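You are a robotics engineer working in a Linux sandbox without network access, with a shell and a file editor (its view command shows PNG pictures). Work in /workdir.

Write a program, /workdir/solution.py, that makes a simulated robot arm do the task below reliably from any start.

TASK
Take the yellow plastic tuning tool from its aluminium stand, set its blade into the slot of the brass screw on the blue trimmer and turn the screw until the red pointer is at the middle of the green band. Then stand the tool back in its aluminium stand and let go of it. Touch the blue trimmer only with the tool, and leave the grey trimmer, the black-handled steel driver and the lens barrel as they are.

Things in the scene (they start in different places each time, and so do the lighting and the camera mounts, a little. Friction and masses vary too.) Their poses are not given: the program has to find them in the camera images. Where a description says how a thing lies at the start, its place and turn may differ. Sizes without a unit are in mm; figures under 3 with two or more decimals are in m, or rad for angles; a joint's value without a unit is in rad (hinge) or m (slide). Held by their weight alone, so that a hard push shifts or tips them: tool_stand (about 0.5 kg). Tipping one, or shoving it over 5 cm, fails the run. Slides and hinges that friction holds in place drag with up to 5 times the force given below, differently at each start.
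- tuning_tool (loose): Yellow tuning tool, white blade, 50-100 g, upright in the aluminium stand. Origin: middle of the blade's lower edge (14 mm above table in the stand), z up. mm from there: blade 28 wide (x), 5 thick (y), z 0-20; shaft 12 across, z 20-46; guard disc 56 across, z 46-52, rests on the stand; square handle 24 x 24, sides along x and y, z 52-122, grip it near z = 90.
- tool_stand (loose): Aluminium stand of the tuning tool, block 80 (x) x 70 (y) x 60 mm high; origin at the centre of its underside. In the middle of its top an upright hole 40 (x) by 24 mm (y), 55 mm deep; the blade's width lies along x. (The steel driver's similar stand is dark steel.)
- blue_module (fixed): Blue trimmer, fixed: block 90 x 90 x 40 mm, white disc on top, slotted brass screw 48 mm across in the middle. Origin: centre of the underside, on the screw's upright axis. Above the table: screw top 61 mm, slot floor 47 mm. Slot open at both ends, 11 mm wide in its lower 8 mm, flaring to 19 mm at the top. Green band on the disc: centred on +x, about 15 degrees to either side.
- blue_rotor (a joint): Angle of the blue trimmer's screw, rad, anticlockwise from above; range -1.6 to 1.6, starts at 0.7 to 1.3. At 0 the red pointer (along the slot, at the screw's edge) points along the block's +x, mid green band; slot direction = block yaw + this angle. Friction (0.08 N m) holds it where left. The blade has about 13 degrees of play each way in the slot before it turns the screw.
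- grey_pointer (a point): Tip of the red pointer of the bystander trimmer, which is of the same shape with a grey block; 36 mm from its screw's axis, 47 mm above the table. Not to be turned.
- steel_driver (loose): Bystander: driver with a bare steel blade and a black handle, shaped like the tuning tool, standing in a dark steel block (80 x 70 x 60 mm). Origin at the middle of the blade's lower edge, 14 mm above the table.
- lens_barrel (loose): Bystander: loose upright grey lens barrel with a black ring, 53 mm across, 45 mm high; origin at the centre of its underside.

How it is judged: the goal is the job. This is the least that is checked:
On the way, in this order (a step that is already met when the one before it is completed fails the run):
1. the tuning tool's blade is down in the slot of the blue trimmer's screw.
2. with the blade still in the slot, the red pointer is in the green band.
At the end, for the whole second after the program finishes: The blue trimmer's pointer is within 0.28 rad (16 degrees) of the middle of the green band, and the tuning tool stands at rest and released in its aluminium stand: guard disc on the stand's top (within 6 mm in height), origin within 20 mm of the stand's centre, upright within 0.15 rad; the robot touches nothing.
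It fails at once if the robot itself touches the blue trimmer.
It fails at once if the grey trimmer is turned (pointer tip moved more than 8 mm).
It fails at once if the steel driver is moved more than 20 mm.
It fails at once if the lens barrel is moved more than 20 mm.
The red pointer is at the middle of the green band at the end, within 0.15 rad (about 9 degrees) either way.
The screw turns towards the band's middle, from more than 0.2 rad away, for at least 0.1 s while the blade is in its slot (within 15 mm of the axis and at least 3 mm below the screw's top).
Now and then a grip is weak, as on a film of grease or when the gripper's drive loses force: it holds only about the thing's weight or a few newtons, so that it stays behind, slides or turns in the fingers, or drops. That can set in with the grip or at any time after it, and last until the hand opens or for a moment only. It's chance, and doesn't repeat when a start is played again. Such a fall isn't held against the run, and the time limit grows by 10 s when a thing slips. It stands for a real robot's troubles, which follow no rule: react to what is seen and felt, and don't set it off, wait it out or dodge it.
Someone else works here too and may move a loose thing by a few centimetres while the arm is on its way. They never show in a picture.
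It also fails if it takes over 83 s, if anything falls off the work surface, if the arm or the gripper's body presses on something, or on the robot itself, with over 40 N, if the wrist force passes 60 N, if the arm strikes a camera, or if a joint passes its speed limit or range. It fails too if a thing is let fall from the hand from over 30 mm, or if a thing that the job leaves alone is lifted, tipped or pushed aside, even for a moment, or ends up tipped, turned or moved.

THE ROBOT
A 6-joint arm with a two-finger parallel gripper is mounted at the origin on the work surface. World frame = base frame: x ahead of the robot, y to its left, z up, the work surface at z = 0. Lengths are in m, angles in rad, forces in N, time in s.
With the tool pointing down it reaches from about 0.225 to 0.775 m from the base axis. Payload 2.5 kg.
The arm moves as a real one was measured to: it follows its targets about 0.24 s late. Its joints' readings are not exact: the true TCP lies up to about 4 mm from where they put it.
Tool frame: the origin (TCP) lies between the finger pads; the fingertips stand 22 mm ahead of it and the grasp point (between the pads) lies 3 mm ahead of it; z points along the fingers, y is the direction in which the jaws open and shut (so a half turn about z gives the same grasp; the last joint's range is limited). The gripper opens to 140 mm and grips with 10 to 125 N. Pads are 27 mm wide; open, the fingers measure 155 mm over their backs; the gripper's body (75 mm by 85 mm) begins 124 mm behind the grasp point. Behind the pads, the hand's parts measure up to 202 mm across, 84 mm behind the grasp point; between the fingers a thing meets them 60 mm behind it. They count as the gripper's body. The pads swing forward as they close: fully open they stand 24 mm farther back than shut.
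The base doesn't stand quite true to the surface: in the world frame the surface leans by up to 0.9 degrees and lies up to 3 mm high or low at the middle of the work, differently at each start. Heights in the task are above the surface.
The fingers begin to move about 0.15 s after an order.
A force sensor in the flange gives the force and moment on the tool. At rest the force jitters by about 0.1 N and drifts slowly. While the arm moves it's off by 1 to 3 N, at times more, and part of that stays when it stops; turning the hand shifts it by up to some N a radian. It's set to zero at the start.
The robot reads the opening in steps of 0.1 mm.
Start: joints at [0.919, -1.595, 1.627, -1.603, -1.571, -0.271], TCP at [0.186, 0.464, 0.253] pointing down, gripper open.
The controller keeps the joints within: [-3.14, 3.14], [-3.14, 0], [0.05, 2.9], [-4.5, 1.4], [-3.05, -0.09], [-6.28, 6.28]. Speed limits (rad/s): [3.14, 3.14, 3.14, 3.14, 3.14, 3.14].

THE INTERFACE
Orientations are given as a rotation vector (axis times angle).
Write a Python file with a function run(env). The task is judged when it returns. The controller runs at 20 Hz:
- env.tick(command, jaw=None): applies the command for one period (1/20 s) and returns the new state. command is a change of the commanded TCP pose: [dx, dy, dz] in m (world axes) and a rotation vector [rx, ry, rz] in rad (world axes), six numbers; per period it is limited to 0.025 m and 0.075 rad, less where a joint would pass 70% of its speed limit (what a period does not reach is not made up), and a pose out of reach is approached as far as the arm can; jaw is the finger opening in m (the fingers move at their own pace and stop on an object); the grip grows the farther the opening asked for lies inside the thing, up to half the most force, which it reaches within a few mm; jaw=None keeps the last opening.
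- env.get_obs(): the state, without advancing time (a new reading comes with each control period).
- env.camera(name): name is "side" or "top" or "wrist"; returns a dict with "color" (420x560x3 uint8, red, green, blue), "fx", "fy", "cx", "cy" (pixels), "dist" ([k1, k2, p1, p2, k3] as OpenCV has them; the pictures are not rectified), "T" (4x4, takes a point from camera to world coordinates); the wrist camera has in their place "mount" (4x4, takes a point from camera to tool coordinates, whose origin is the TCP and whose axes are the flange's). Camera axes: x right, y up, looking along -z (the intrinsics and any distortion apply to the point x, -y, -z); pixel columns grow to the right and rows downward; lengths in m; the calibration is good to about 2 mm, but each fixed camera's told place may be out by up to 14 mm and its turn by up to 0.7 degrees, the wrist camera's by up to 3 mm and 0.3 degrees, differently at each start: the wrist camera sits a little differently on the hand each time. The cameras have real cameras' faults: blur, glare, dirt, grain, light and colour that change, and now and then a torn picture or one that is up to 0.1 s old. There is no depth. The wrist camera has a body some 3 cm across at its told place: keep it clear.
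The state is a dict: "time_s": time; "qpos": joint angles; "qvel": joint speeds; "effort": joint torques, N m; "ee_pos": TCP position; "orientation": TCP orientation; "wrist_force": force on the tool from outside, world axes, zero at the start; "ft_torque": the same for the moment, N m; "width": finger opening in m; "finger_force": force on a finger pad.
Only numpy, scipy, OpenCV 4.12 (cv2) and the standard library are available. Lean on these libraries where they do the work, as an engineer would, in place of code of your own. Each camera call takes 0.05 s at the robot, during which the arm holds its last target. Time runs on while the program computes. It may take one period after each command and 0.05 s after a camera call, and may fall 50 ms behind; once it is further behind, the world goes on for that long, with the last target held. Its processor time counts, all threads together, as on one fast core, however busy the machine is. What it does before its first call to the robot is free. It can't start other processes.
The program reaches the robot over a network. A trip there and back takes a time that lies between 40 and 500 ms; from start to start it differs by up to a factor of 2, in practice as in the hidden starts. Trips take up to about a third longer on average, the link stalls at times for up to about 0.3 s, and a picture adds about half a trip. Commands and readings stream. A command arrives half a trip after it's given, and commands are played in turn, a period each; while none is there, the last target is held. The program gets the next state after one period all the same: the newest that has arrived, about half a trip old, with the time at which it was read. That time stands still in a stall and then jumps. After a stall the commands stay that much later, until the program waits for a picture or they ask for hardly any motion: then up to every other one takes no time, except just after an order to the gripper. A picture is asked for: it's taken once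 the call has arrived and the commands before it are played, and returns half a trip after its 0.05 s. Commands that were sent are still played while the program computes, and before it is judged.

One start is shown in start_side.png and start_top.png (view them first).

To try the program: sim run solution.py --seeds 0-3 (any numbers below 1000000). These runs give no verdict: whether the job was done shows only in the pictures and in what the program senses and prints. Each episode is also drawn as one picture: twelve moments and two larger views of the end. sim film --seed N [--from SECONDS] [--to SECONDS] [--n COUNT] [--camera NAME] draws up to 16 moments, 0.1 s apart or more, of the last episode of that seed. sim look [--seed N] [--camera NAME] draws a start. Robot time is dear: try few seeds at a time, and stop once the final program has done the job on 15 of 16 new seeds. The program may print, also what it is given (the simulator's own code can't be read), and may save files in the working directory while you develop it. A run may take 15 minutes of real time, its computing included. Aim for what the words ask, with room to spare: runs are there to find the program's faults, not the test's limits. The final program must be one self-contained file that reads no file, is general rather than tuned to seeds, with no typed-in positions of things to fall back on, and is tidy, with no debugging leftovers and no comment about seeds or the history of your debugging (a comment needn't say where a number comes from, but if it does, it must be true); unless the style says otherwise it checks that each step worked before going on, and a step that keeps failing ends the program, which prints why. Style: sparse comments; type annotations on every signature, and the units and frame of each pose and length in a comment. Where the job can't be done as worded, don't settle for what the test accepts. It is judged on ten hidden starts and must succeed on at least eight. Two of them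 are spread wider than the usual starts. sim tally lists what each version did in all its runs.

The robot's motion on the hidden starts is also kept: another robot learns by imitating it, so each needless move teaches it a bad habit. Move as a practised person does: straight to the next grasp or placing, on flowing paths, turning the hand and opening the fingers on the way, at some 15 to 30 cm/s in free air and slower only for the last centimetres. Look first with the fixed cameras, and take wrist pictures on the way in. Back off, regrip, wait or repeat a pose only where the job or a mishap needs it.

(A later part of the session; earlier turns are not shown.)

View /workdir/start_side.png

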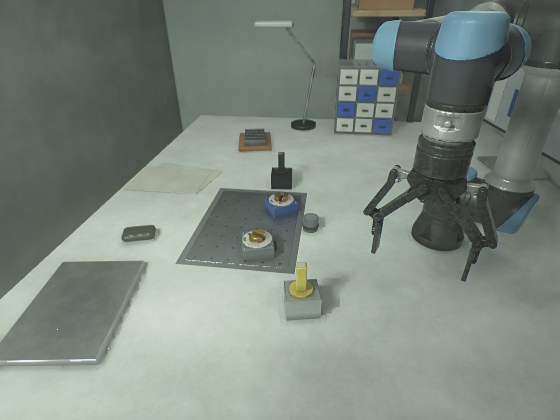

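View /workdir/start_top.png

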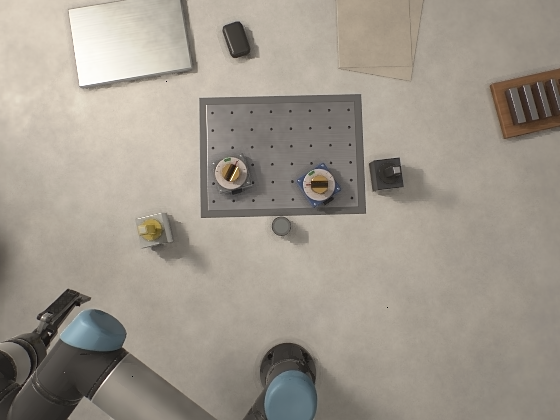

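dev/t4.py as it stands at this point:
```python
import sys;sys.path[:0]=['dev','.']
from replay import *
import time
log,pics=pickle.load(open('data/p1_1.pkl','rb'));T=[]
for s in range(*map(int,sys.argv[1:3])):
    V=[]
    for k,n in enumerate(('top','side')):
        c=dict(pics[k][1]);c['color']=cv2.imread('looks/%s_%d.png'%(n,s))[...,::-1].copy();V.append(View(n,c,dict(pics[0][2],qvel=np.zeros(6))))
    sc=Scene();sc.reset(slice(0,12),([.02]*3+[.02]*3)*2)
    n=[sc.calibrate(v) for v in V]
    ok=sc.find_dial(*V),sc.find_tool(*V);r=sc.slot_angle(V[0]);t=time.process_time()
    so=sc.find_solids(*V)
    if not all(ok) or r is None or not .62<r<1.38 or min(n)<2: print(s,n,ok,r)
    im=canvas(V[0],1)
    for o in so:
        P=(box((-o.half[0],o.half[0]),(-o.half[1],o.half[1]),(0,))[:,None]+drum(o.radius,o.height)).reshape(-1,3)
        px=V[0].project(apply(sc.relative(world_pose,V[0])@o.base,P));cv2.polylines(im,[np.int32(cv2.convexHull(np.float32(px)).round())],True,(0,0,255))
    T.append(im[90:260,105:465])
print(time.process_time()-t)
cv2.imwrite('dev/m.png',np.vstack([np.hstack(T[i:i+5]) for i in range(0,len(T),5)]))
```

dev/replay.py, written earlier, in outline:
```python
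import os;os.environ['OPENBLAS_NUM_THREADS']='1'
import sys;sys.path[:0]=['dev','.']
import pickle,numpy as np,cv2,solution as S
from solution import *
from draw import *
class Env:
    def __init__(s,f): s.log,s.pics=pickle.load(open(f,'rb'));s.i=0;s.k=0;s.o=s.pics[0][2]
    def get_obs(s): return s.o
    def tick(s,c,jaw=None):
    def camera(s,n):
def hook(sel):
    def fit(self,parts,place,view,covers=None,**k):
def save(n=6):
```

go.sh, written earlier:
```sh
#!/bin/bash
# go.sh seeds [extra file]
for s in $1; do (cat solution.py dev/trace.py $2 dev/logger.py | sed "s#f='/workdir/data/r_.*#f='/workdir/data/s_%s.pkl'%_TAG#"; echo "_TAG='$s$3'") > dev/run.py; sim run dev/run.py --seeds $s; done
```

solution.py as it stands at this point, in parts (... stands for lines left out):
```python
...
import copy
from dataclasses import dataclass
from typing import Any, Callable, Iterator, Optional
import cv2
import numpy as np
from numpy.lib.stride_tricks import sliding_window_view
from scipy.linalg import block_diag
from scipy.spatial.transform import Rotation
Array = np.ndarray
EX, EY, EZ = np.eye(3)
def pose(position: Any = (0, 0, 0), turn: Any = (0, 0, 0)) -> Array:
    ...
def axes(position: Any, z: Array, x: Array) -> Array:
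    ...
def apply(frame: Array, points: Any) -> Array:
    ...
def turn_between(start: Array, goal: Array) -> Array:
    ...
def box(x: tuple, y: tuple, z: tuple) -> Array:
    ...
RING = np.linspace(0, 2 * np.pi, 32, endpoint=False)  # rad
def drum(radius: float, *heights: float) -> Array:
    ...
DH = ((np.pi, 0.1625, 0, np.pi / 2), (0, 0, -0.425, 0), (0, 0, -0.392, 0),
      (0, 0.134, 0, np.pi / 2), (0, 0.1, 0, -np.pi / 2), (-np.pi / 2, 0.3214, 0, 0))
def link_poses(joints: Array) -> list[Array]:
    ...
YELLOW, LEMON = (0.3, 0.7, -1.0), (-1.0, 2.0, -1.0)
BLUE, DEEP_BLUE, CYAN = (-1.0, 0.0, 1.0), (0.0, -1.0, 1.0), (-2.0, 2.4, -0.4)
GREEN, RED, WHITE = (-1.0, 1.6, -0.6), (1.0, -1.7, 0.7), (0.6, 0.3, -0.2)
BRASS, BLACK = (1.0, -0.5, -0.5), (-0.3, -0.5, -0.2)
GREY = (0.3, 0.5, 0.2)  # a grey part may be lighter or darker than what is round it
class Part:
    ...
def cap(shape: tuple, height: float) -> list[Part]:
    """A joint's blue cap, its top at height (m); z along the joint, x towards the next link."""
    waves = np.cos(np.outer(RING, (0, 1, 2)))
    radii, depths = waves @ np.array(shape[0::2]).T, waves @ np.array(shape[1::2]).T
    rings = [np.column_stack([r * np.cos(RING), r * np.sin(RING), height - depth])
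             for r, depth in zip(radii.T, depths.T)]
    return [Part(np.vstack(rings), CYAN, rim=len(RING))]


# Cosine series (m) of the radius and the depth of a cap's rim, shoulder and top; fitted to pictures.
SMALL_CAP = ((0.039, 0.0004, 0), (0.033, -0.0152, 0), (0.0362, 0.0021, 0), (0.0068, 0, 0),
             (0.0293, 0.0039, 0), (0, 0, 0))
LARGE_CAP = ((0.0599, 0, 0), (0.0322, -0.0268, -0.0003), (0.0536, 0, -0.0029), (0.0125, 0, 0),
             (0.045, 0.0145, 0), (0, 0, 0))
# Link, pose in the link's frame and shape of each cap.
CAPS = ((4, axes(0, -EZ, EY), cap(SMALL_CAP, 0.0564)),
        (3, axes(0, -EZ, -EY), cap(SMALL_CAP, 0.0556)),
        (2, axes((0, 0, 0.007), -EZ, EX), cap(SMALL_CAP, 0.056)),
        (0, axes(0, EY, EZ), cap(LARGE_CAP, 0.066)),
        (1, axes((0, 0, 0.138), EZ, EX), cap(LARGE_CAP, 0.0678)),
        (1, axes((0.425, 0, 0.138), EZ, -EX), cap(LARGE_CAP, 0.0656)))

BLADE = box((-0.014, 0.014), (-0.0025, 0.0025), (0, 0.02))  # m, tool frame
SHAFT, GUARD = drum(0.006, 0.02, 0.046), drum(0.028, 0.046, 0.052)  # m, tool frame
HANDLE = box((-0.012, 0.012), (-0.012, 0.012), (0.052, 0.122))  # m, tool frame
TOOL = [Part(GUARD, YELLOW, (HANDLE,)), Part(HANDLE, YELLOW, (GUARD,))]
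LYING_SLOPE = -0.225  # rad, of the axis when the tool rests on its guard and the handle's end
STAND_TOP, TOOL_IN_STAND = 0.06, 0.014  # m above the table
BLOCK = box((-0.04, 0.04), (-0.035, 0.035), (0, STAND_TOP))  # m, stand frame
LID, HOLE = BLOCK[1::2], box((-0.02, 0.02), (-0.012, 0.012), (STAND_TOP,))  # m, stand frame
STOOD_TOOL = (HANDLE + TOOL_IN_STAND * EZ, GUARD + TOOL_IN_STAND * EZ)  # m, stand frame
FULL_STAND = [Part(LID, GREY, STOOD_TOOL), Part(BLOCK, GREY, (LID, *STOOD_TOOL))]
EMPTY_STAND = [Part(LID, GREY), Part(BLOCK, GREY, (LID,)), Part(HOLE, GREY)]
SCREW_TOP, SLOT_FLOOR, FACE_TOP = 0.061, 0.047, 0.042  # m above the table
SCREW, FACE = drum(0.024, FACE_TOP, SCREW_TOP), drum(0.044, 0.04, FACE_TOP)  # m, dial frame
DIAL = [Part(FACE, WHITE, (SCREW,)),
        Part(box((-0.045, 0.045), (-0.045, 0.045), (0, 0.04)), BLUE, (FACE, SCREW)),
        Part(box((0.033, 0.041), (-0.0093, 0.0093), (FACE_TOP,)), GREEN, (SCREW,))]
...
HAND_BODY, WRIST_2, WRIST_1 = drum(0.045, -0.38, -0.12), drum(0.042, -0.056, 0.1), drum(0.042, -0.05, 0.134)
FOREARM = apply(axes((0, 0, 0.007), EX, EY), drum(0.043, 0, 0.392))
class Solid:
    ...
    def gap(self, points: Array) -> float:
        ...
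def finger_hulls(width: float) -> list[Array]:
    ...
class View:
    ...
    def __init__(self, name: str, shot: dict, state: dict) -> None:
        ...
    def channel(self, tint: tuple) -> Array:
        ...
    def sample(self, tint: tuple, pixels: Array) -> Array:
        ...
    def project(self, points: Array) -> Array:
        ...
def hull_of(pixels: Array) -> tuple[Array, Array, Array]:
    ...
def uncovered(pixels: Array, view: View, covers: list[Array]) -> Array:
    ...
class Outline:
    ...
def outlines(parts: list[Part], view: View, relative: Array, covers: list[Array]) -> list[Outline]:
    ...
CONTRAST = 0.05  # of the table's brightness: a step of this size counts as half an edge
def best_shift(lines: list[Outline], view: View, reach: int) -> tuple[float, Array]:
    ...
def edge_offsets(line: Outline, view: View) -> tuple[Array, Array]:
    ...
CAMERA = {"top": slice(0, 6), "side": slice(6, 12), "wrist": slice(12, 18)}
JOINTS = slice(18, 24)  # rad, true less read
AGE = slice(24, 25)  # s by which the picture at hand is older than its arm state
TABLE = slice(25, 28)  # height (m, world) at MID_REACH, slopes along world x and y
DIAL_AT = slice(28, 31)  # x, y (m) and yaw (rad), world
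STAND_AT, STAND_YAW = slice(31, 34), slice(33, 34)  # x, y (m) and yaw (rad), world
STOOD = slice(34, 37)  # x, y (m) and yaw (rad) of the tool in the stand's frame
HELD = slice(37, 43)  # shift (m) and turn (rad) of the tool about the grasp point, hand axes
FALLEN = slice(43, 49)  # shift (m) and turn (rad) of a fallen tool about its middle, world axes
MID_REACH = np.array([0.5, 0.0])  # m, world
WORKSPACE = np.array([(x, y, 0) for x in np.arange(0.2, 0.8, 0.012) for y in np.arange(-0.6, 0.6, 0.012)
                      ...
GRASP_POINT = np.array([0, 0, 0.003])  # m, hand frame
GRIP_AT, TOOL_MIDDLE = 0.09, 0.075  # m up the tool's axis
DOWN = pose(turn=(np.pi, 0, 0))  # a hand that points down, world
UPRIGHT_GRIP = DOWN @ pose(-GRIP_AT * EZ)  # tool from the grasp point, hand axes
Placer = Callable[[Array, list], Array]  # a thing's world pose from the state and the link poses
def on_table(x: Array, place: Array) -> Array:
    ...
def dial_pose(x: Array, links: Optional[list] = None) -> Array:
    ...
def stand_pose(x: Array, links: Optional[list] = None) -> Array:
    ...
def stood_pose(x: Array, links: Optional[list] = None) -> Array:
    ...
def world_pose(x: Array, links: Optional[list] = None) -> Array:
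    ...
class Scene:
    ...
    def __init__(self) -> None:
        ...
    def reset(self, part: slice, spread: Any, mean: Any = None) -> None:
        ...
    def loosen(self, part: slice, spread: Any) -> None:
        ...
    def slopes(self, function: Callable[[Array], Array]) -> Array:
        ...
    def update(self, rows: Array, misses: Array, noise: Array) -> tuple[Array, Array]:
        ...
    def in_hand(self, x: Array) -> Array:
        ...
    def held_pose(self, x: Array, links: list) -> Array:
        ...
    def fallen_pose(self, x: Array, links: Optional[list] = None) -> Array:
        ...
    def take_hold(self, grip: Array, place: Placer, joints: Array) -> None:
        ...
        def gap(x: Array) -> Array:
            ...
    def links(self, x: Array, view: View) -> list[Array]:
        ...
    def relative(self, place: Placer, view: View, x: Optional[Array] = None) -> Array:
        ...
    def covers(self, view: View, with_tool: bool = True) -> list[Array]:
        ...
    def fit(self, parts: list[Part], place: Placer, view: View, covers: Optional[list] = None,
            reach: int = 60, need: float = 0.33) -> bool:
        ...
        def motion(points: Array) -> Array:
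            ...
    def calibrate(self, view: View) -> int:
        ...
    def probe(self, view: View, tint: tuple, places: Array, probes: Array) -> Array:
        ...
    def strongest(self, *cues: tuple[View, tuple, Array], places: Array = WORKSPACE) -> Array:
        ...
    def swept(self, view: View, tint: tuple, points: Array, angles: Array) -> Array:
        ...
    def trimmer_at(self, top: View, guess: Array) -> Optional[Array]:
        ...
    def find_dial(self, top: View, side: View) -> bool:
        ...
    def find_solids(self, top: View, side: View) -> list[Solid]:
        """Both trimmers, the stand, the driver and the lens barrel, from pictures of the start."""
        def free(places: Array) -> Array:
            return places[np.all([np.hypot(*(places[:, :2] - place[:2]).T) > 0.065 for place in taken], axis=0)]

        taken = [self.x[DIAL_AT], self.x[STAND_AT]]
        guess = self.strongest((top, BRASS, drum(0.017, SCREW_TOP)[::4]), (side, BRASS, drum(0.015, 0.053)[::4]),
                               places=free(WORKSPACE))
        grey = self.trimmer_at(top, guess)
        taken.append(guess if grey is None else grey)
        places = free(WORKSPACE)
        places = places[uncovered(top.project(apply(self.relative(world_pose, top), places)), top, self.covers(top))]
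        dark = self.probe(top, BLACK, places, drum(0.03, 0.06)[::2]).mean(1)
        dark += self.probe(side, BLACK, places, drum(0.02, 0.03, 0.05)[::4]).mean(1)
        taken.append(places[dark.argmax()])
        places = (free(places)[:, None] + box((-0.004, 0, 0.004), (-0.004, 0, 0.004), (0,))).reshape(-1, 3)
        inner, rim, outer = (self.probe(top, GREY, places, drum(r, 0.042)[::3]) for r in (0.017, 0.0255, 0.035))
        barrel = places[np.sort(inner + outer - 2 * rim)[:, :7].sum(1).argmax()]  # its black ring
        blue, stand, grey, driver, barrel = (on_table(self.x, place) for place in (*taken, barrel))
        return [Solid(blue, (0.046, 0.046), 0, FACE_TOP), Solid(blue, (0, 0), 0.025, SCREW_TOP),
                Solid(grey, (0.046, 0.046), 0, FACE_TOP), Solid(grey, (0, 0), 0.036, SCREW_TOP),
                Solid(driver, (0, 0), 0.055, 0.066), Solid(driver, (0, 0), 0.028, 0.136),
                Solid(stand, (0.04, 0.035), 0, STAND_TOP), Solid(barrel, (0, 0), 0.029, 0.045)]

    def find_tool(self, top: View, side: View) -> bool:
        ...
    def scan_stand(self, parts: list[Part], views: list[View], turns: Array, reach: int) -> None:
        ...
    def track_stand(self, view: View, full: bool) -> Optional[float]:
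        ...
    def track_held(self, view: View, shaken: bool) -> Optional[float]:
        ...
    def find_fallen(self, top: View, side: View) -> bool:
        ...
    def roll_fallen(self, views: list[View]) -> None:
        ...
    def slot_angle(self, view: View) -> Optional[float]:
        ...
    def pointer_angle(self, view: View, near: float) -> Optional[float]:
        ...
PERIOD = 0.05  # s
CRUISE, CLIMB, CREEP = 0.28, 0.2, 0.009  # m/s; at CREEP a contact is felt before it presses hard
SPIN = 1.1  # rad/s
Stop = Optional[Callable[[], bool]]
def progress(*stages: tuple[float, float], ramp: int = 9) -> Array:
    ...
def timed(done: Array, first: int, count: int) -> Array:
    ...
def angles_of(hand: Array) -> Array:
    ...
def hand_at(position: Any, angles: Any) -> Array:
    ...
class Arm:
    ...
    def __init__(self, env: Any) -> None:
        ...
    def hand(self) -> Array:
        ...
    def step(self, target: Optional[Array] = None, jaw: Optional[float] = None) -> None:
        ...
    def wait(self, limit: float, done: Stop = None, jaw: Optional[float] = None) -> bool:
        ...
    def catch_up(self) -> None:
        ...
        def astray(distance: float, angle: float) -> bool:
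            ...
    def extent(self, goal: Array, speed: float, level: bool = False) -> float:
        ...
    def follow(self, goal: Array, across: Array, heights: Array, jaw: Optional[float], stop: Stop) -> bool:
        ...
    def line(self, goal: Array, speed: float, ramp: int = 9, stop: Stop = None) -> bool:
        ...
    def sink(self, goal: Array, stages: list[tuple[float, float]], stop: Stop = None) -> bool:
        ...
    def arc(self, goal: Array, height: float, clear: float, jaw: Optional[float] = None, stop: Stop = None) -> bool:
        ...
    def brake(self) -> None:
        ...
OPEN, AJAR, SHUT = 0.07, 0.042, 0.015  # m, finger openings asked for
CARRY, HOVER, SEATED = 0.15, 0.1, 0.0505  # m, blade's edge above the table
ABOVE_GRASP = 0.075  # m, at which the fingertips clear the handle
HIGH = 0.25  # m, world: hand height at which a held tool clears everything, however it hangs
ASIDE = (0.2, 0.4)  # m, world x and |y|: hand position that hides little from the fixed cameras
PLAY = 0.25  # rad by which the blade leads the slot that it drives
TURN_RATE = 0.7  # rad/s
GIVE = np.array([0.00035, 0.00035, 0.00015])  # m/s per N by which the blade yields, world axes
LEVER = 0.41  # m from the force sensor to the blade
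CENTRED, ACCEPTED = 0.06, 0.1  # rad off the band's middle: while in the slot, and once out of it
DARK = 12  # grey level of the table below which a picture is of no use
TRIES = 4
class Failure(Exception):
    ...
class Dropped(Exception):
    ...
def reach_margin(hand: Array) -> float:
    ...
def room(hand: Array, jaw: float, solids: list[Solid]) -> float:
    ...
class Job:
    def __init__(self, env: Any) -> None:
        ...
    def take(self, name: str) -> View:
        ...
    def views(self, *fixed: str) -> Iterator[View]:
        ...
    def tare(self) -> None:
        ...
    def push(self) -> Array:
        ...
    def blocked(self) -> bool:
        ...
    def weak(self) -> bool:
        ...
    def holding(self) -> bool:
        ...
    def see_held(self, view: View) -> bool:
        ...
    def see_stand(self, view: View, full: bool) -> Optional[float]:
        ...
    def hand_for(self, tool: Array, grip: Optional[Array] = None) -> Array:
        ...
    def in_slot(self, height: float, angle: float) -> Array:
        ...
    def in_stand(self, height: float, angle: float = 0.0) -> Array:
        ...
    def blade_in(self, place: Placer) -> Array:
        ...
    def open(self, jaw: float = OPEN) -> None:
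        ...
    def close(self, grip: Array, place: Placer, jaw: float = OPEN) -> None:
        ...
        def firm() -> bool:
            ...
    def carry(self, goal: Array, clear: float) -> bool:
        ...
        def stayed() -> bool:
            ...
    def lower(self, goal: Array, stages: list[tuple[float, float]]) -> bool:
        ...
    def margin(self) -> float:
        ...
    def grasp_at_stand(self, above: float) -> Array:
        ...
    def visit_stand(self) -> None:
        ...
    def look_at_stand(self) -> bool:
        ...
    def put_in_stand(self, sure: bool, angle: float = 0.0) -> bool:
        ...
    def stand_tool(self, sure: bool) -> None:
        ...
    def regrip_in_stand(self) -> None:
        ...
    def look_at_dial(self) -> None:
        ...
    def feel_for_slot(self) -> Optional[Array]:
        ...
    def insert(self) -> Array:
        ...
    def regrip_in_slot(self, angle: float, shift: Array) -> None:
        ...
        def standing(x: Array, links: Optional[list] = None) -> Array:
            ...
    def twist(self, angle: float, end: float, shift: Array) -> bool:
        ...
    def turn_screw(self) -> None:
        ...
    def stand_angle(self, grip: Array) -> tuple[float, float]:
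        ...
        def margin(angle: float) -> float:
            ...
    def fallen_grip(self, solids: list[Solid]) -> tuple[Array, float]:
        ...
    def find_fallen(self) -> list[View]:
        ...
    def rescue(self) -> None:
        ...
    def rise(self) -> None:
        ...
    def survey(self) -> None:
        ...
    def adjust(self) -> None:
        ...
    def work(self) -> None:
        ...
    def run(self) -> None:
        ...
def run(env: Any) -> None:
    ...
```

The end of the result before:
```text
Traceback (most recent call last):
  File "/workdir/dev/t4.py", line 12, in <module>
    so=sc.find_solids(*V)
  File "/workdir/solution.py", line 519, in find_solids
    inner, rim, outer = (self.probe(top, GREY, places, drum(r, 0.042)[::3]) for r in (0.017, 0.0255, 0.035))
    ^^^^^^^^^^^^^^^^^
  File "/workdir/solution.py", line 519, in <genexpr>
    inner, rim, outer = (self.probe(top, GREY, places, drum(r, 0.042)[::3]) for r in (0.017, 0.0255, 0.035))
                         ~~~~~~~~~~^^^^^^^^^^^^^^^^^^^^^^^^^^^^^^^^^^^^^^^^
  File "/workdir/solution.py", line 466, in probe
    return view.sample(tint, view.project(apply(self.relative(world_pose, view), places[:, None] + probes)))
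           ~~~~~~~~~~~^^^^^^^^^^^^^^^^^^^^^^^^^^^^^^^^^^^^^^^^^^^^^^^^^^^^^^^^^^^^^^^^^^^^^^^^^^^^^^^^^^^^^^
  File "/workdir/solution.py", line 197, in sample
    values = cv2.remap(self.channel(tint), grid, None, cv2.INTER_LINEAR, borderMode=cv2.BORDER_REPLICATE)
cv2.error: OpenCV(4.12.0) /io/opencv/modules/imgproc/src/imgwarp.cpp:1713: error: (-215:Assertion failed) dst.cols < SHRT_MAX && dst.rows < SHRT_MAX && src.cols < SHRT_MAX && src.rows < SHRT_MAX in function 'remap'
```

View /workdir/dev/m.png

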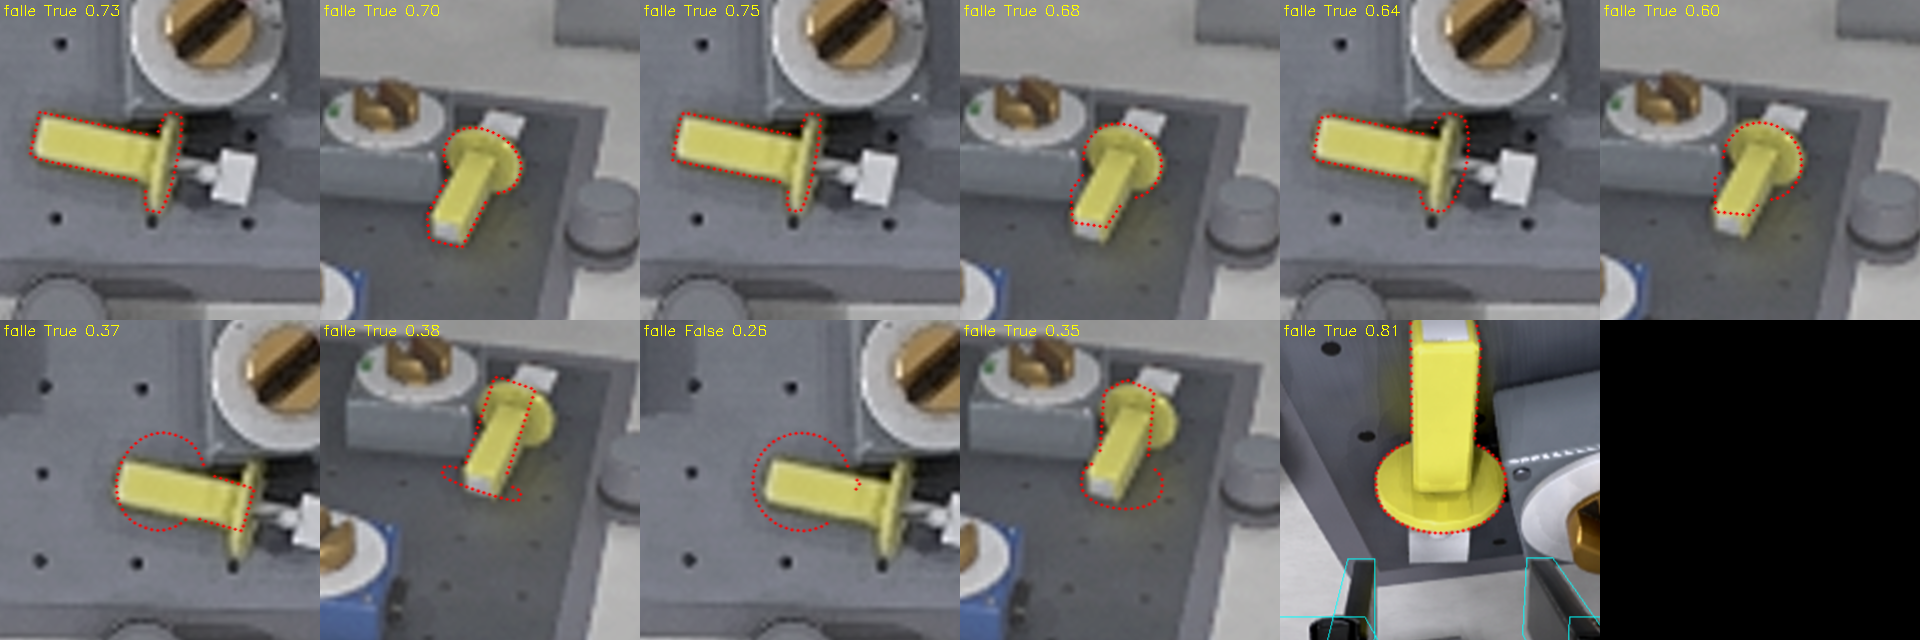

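```bash
cd /workdir; sed -i 's/box((-0.004, 0, 0.004), (-0.004, 0, 0.004), (0,))/box((-0.003, 0.003), (-0.003, 0.003), (0,))/' solution.py; python3 dev/t4.py 0 50
```

View /workdir/dev/m.png

```text
4 [1, 3] (True, True) 0.8600000000000021
21 [1, 3] (True, True) 0.8200000000000021
31 [1, 3] (True, True) 1.1200000000000023
33 [1, 3] (True, True) 1.2000000000000024
0.15663272400000494
```

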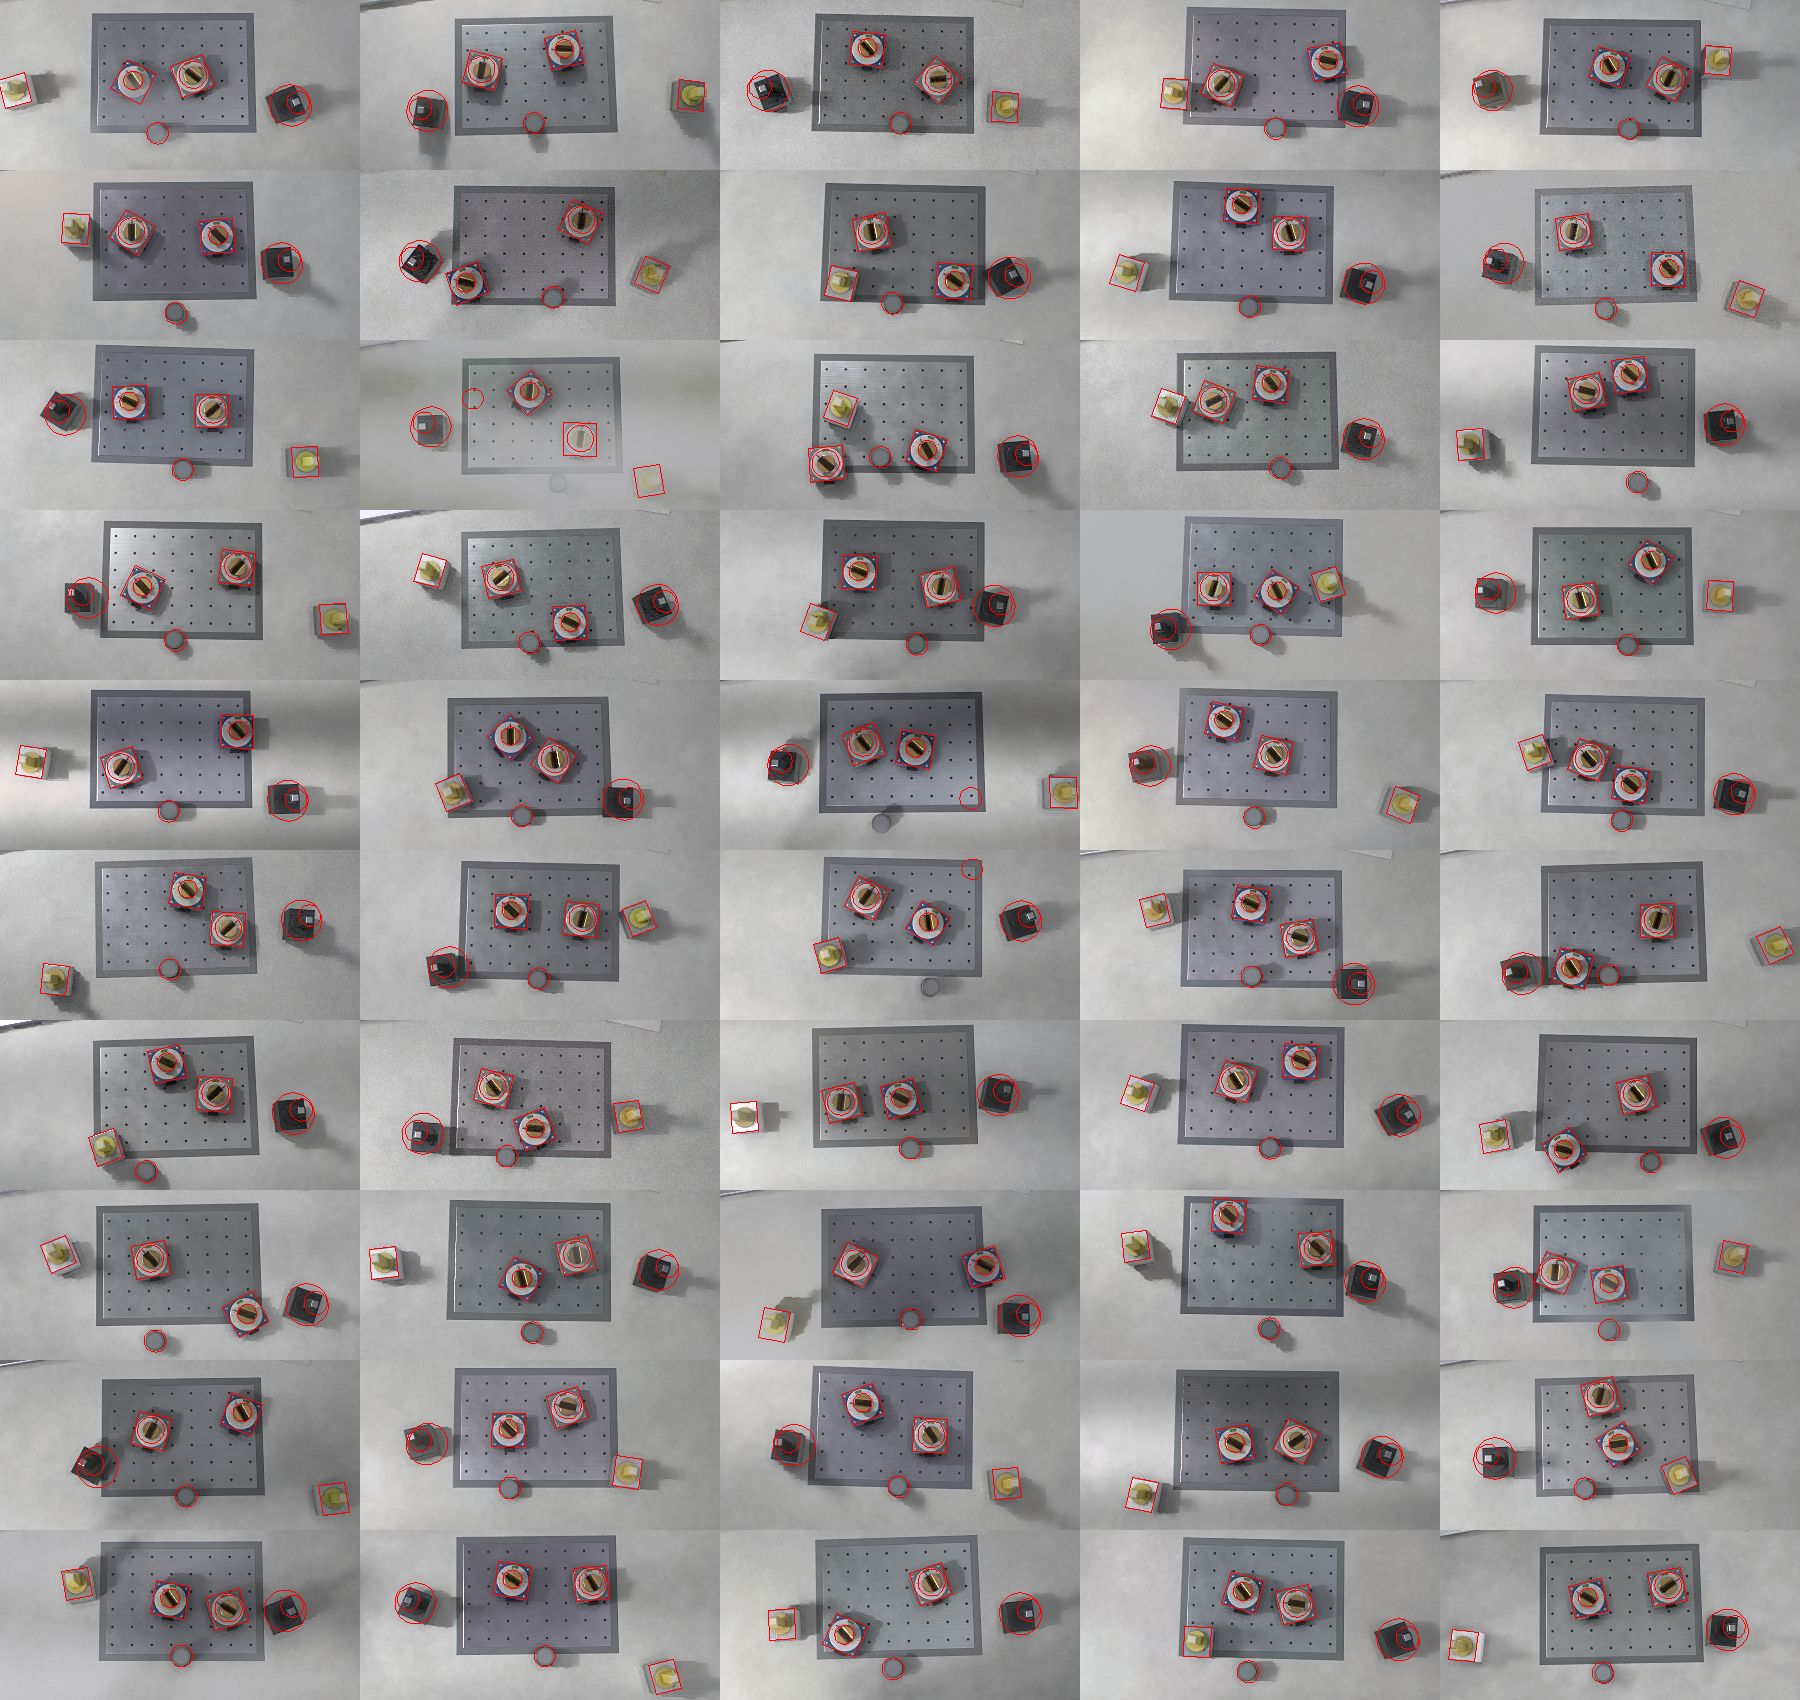

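```bash
cd /workdir; cat > dev/capfit2.py <<'E'
import sys;sys.path[:0]=['dev','.']
from replay import *
import glob
from scipy.optimize import least_squares
from scipy.sparse import lil_matrix
from scipy.optimize._numdiff import approx_derivative,group_columns
S_=[];scs=[]
for f in sys.argv[1:]:
    pics=pickle.load(open(f,'rb'))[1]
    V=[View(p[0],p[1],p[3]) for p in pics if p[0]!='wrist' and np.abs(p[3]['qvel']).max()<.03][:8]
    sc=Scene()
    for v in V: sc.reset(AGE,(.05,),.08);sc.calibrate(v)
    sc.x[AGE]=.08;S_.append(V);scs.append(sc)
print([len(V) for V in S_])
NG=36
def sh6(a): return np.r_[a,0,0,0].reshape(6,3)
def shapes(g): return [cap(sh6(g[:15] if k<3 else g[15:30]),g[30+k]) for k in range(6)]
g0=np.r_[np.ravel(SMALL_CAP)[:15],np.ravel(LARGE_CAP)[:15],[c[2][0].points[:,2].max() for c in CAPS]];g=g0.copy()
rel=lambda sc,v,k:sc.relative(lambda x,l:l[CAPS[k][0]]@CAPS[k][1],v)
IDX=np.r_[0:12,18:24];sig=np.sqrt(np.diag(Scene().cov))[IDX]
for it in range(4):
    M=[];sh=shapes(g)
    for s,(V,sc) in enumerate(zip(S_,scs)):
        for v in V:
            for k in range(6):
                for l in outlines(sh[k],v,rel(sc,v,k),[]):
                    o,c=edge_offsets(l,v);ok=c>.6
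                    if ok.sum()>12 and ok.mean()>.5: M.append((s,v,k,(l.pixels+o[:,None]*l.normals)[ok]))
    def res(p,per=False):
        sh=shapes(p[:NG]);out=[]
        for s,sc in enumerate(scs): sc.x[IDX]=p[NG+18*s:NG+18+18*s]
        for s,v,k,pts in M:
            c=v.project(apply(rel(scs[s],v,k),sh[k][0].points));o,n,_=hull_of(c)
            out.append((pts@n.T-(c[o]*n).sum(1)).max(1))
        if per: return out
        out=np.concatenate(out);f=.5
        return np.r_[np.sign(out)*np.sqrt(np.log1p((out/f)**2))*f,(p[:NG]-g0)/.002,p[NG:]/np.tile(sig,len(S_))*1.5]
    p=np.r_[g,np.concatenate([sc.x[IDX] for sc in scs])]
    n=sum(len(m[3]) for m in M);sp=np.zeros((n+len(p),len(p)),bool);i=0
    for s,v,k,pts in M:
        sp[i:i+len(pts),:NG]=1;sp[i:i+len(pts),NG+18*s:NG+18+18*s]=1;i+=len(pts)
    sp[n:]=np.eye(len(p));grp=group_columns(sp)
    r=least_squares(res,p,jac=lambda p:approx_derivative(res,p,method='2-point',abs_step=2e-5,sparsity=(sp,grp)).toarray(),x_scale=.001,max_nfev=5);g=r.x[:NG]
    o=res(r.x,True);print(n,len(M),[round(float(np.median(np.abs(np.concatenate([a for a,m in zip(o,M) if m[2]==k])))),2) for k in range(6)],flush=True)
print(tuple(map(tuple,sh6(g[:15]).round(4).tolist())),tuple(map(tuple,sh6(g[15:30]).round(4).tolist())),g[30:].round(4).tolist(),sep='\n')
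X=np.array([sc.x[IDX] for sc in scs])*1e3;np.set_printoptions(suppress=True,linewidth=200);print(X.mean(0).round(1),X.std(0).round(1),sep='\n')
E
time python3 dev/capfit2.py data/p1_1.pkl data/p1_2.pkl data/s_*.pkl
```

```text
[6, 6, 3, 8, 2, 4, 2, 2, 8, 2, 2]
6662 159 [0.17, 0.18, 0.2, 0.18, 0.2, 0.17]
6511 156 [0.17, 0.18, 0.2, 0.17, 0.19, 0.17]
6512 156 [0.17, 0.18, 0.2, 0.18, 0.19, 0.17]
6498 155 [0.17, 0.18, 0.19, 0.17, 0.19, 0.17]
((0.0391, 0.0005, -0.0001), (0.0328, -0.0152, 0.0001), (0.0356, 0.0015, 0.0001), (0.0061, -0.001, 0.0006), (0.0291, 0.0035, 0.0005), (0.0, 0.0, 0.0))
((0.0599, 0.0, 0.0001), (0.0312, -0.0261, -0.0002), (0.0552, 0.0007, -0.0015), (0.0116, -0.0031, 0.0001), (0.0448, 0.0162, -0.0022), (0.0, 0.0, 0.0))
[0.0564, 0.0554, 0.0559, 0.0657, 0.066, 0.0648]
[ 2.2  0.1 -2.8 -0.7  2.6 -0.5  1.2  1.1  4.2  4.   4.5 -0.7  0.4 -1.1 -0.5  0.  -0.  -0. ]
[3.8 5.1 5.1 3.  3.5 4.1 3.6 3.3 5.2 4.9 4.3 4.4 0.4 0.7 0.4 0.2 0.1 0. ]

real	0m55.622s
user	0m54.379s
sys	0m0.680s
```

```bash
cd /workdir; python3 - <<'E'
import re
s=open('solution.py').read()
i=s.index("SMALL_CAP = ");j=s.index("# Link, pose in")
s=s[:i]+'''SMALL_CAP = ((0.0391, 0.0005, -0.0001), (0.0328, -0.0152, 0.0001), (0.0356, 0.0015, 0.0001),
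             (0.0061, -0.001, 0.0006), (0.0291, 0.0035, 0.0005), (0, 0, 0))
LARGE_CAP = ((0.0599, 0, 0.0001), (0.0312, -0.0261, -0.0002), (0.0552, 0.0007, -0.0015),
             (0.0116, -0.0031, 0.0001), (0.0448, 0.0162, -0.0022), (0, 0, 0))
'''+s[j:]
for a,b in (("SMALL_CAP, 0.0556","SMALL_CAP, 0.0554"),("SMALL_CAP, 0.056)","SMALL_CAP, 0.0559)"),("LARGE_CAP, 0.066)","LARGE_CAP, 0.0657)"),("LARGE_CAP, 0.0678","LARGE_CAP, 0.066"),("LARGE_CAP, 0.0656","LARGE_CAP, 0.0648")):
    assert a in s; s=s.replace(a,b)
open('solution.py','w').write(s)
E
python3 dev/t4.py 0 80; dev/go.sh "10" dev/d1.py d
```

```text
21 [1, 3] (True, True) 0.800000000000002
31 [1, 3] (True, True) 1.1400000000000023
33 [1, 3] (True, True) 1.2000000000000024
0.15067985200000322
seed 10: ran (14.23 s, 0.88 s of it while the program computed)
  peaks (forces smoothed over 0.04 s; joint_speed as a share of its limit): {'wrist_N': 10.77, 'joint_speed': 0.29}
  printed:
      [survey] t=0.5 i=0 rotor=1.140  [437.3, -362.1, -2.2] [589.9, 121.9, 0.4]
         stand wrist lvl 148 0.0 q 0.68 [436.5, -361.3, 63.8]
      [visit_stand] t=5.1 i=79 rotor=1.140  [436.5, -361.3, -3.8] [589.5, 122.4, -0.2]
      [close] t=6.7 i=110 rotor=1.140 
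    The tool isn't in the fingers or where it was expected.
      [find_fallen] t=12.3 i=210 rotor=1.140  [377.8, -109.9, 27.1] axis [ 0.77  0.64 -0.07] x [-0.24  0.19 -0.95]
         stand top lvl 177 0.0 q 0.62 [436.5, -361.7, 63.8]
    Stopped: the tool has fallen where the fingers can't take it safely.
    /workdir/data/s_10d.pkl
seed 10 drawn, picture: /workdir/pics/film_14_10.png
1 run
```

```bash
cd /workdir; python3 dev/replay.py fallen_pose 10d; cp dev/m.png dev/m2.png; cat > dev/t5.py <<'E'
import sys;sys.path[:0]=['dev','.']
from replay import *
ro=S.room;rm=S.reach_margin
def room2(h,j,so):
    r=[ro(h,j,[o]) for o in so];print('   room',j,np.round(np.array(r)*1e3).tolist());return min(r)
S.room=room2
def rm2(h): r=rm(h);print('reach %.3f'%r,np.round(angles_of(h),2),end=' | ');return r
S.reach_margin=rm2
try:S.run(Env('data/s_%s.pkl'%sys.argv[1]))
except EOFError: pass
E
python3 dev/t5.py 10d
```

View /workdir/dev/m2.png

```text
The tool isn't in the fingers or where it was expected.
Stopped: the tool has fallen where the fingers can't take it safely.
The tool isn't in the fingers or where it was expected.
reach 0.232 [ 0.67  0.75 -0.  ] | reach 0.183 [-1.83 -0.89  0.03] | reach 0.269 [-1.83 -0.89  0.03] | reach 0.125 [ 1.3  -0.89  0.04] | reach 0.093 [ 1.3  -0.89  0.04] | reach 0.183 [-1.83 -0.89  0.03] | reach 0.269 [-1.83 -0.89  0.03] |    room 0.05 [63.0, 45.0, 13.0, 23.0, 125.0, 134.0, 231.0, 0.0]
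   room 0.036 [63.0, 45.0, 16.0, 27.0, 125.0, 134.0, 236.0, 0.0]
reach 0.232 [ 0.67  0.75 -0.  ] | reach 0.196 [-1.83 -0.89  0.03] | reach 0.275 [-1.83 -0.89  0.03] | reach 0.120 [ 1.3  -0.89  0.04] | reach 0.087 [ 1.3  -0.89  0.04] | reach 0.196 [-1.83 -0.89  0.03] | reach 0.275 [-1.83 -0.89  0.03] |    room 0.05 [56.0, 45.0, 8.0, 23.0, 118.0, 125.0, 239.0, 0.0]
   room 0.036 [56.0, 45.0, 9.0, 29.0, 118.0, 125.0, 244.0, 0.0]
reach 0.230 [ 0.67  0.75 -0.  ] | reach 0.206 [-1.83 -0.89  0.03] | reach 0.280 [-1.83 -0.89  0.03] | reach 0.116 [ 1.3  -0.89  0.04] | reach 0.082 [ 1.3  -0.89  0.04] | reach 0.206 [-1.83 -0.89  0.03] | reach 0.280 [-1.83 -0.89  0.03] |    room 0.05 [51.0, 46.0, 10.0, 25.0, 113.0, 119.0, 245.0, 0.0]
   room 0.036 [51.0, 46.0, 13.0, 31.0, 113.0, 119.0, 250.0, 0.0]
reach 0.254 [ 0.67  0.55 -0.  ] | reach 0.126 [-1.85 -1.09  0.04] | reach 0.212 [-1.85 -1.09  0.04] | reach 0.096 [ 1.29 -1.09  0.05] | reach 0.070 [ 1.29 -1.09  0.05] | reach 0.126 [-1.85 -1.09  0.04] | reach 0.212 [-1.85 -1.09  0.04] |    room 0.05 [88.0, 87.0, 22.0, 28.0, 157.0, 153.0, 232.0, 0.0]
   room 0.036 [88.0, 87.0, 24.0, 33.0, 157.0, 153.0, 236.0, 0.0]
reach 0.254 [ 0.67  0.55 -0.  ] | reach 0.139 [-1.85 -1.09  0.04] | reach 0.225 [-1.85 -1.09  0.04] | reach 0.092 [ 1.29 -1.09  0.05] | reach 0.065 [ 1.29 -1.09  0.05] | reach 0.139 [-1.85 -1.09  0.04] | reach 0.225 [-1.85 -1.09  0.04] |    room 0.05 [81.0, 86.0, 17.0, 26.0, 150.0, 145.0, 239.0, 0.0]
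   room 0.036 [81.0, 86.0, 18.0, 32.0, 150.0, 145.0, 244.0, 0.0]
reach 0.255 [ 0.67  0.55 -0.  ] | reach 0.149 [-1.85 -1.09  0.04] | reach 0.235 [-1.85 -1.09  0.04] | reach 0.089 [ 1.29 -1.09  0.05] | reach 0.060 [ 1.29 -1.09  0.05] | reach 0.149 [-1.85 -1.09  0.04] | reach 0.235 [-1.85 -1.09  0.04] |    room 0.05 [76.0, 86.0, 17.0, 26.0, 145.0, 138.0, 245.0, 0.0]
   room 0.036 [76.0, 86.0, 17.0, 32.0, 145.0, 138.0, 250.0, 0.0]
reach 0.264 [ 0.67  0.35 -0.  ] | reach 0.057 [-1.88 -1.28  0.07] | reach 0.061 [-1.88 -1.28  0.07] | reach 0.070 [ 1.25 -1.29  0.08] | reach 0.051 [ 1.25 -1.29  0.08] | reach 0.057 [-1.88 -1.28  0.07] | reach 0.061 [-1.88 -1.28  0.07] |    room 0.05 [113.0, 127.0, 30.0, 34.0, 192.0, 182.0, 225.0, 0.0]
   room 0.036 [113.0, 127.0, 32.0, 40.0, 192.0, 182.0, 230.0, 0.0]
reach 0.265 [ 0.67  0.35 -0.  ] | reach 0.060 [-1.88 -1.28  0.07] | reach 0.060 [-1.88 -1.28  0.07] | reach 0.067 [ 1.25 -1.29  0.08] | reach 0.046 [ 1.25 -1.29  0.08] | reach 0.060 [-1.88 -1.28  0.07] | reach 0.060 [-1.88 -1.28  0.07] |    room 0.05 [105.0, 121.0, 25.0, 30.0, 185.0, 172.0, 234.0, 0.0]
   room 0.036 [105.0, 121.0, 26.0, 36.0, 185.0, 172.0, 239.0, 0.0]
reach 0.265 [ 0.67  0.35 -0.  ] | reach 0.059 [-1.88 -1.28  0.07] | reach 0.059 [-1.88 -1.28  0.07] | reach 0.065 [ 1.25 -1.29  0.08] | reach 0.043 [ 1.25 -1.29  0.08] | reach 0.059 [-1.88 -1.28  0.07] | reach 0.059 [-1.88 -1.28  0.07] |    room 0.05 [100.0, 113.0, 23.0, 29.0, 180.0, 166.0, 241.0, 0.0]
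   room 0.036 [100.0, 113.0, 23.0, 34.0, 180.0, 166.0, 246.0, 0.0]
Stopped: the tool has fallen where the fingers can't take it safely.
```

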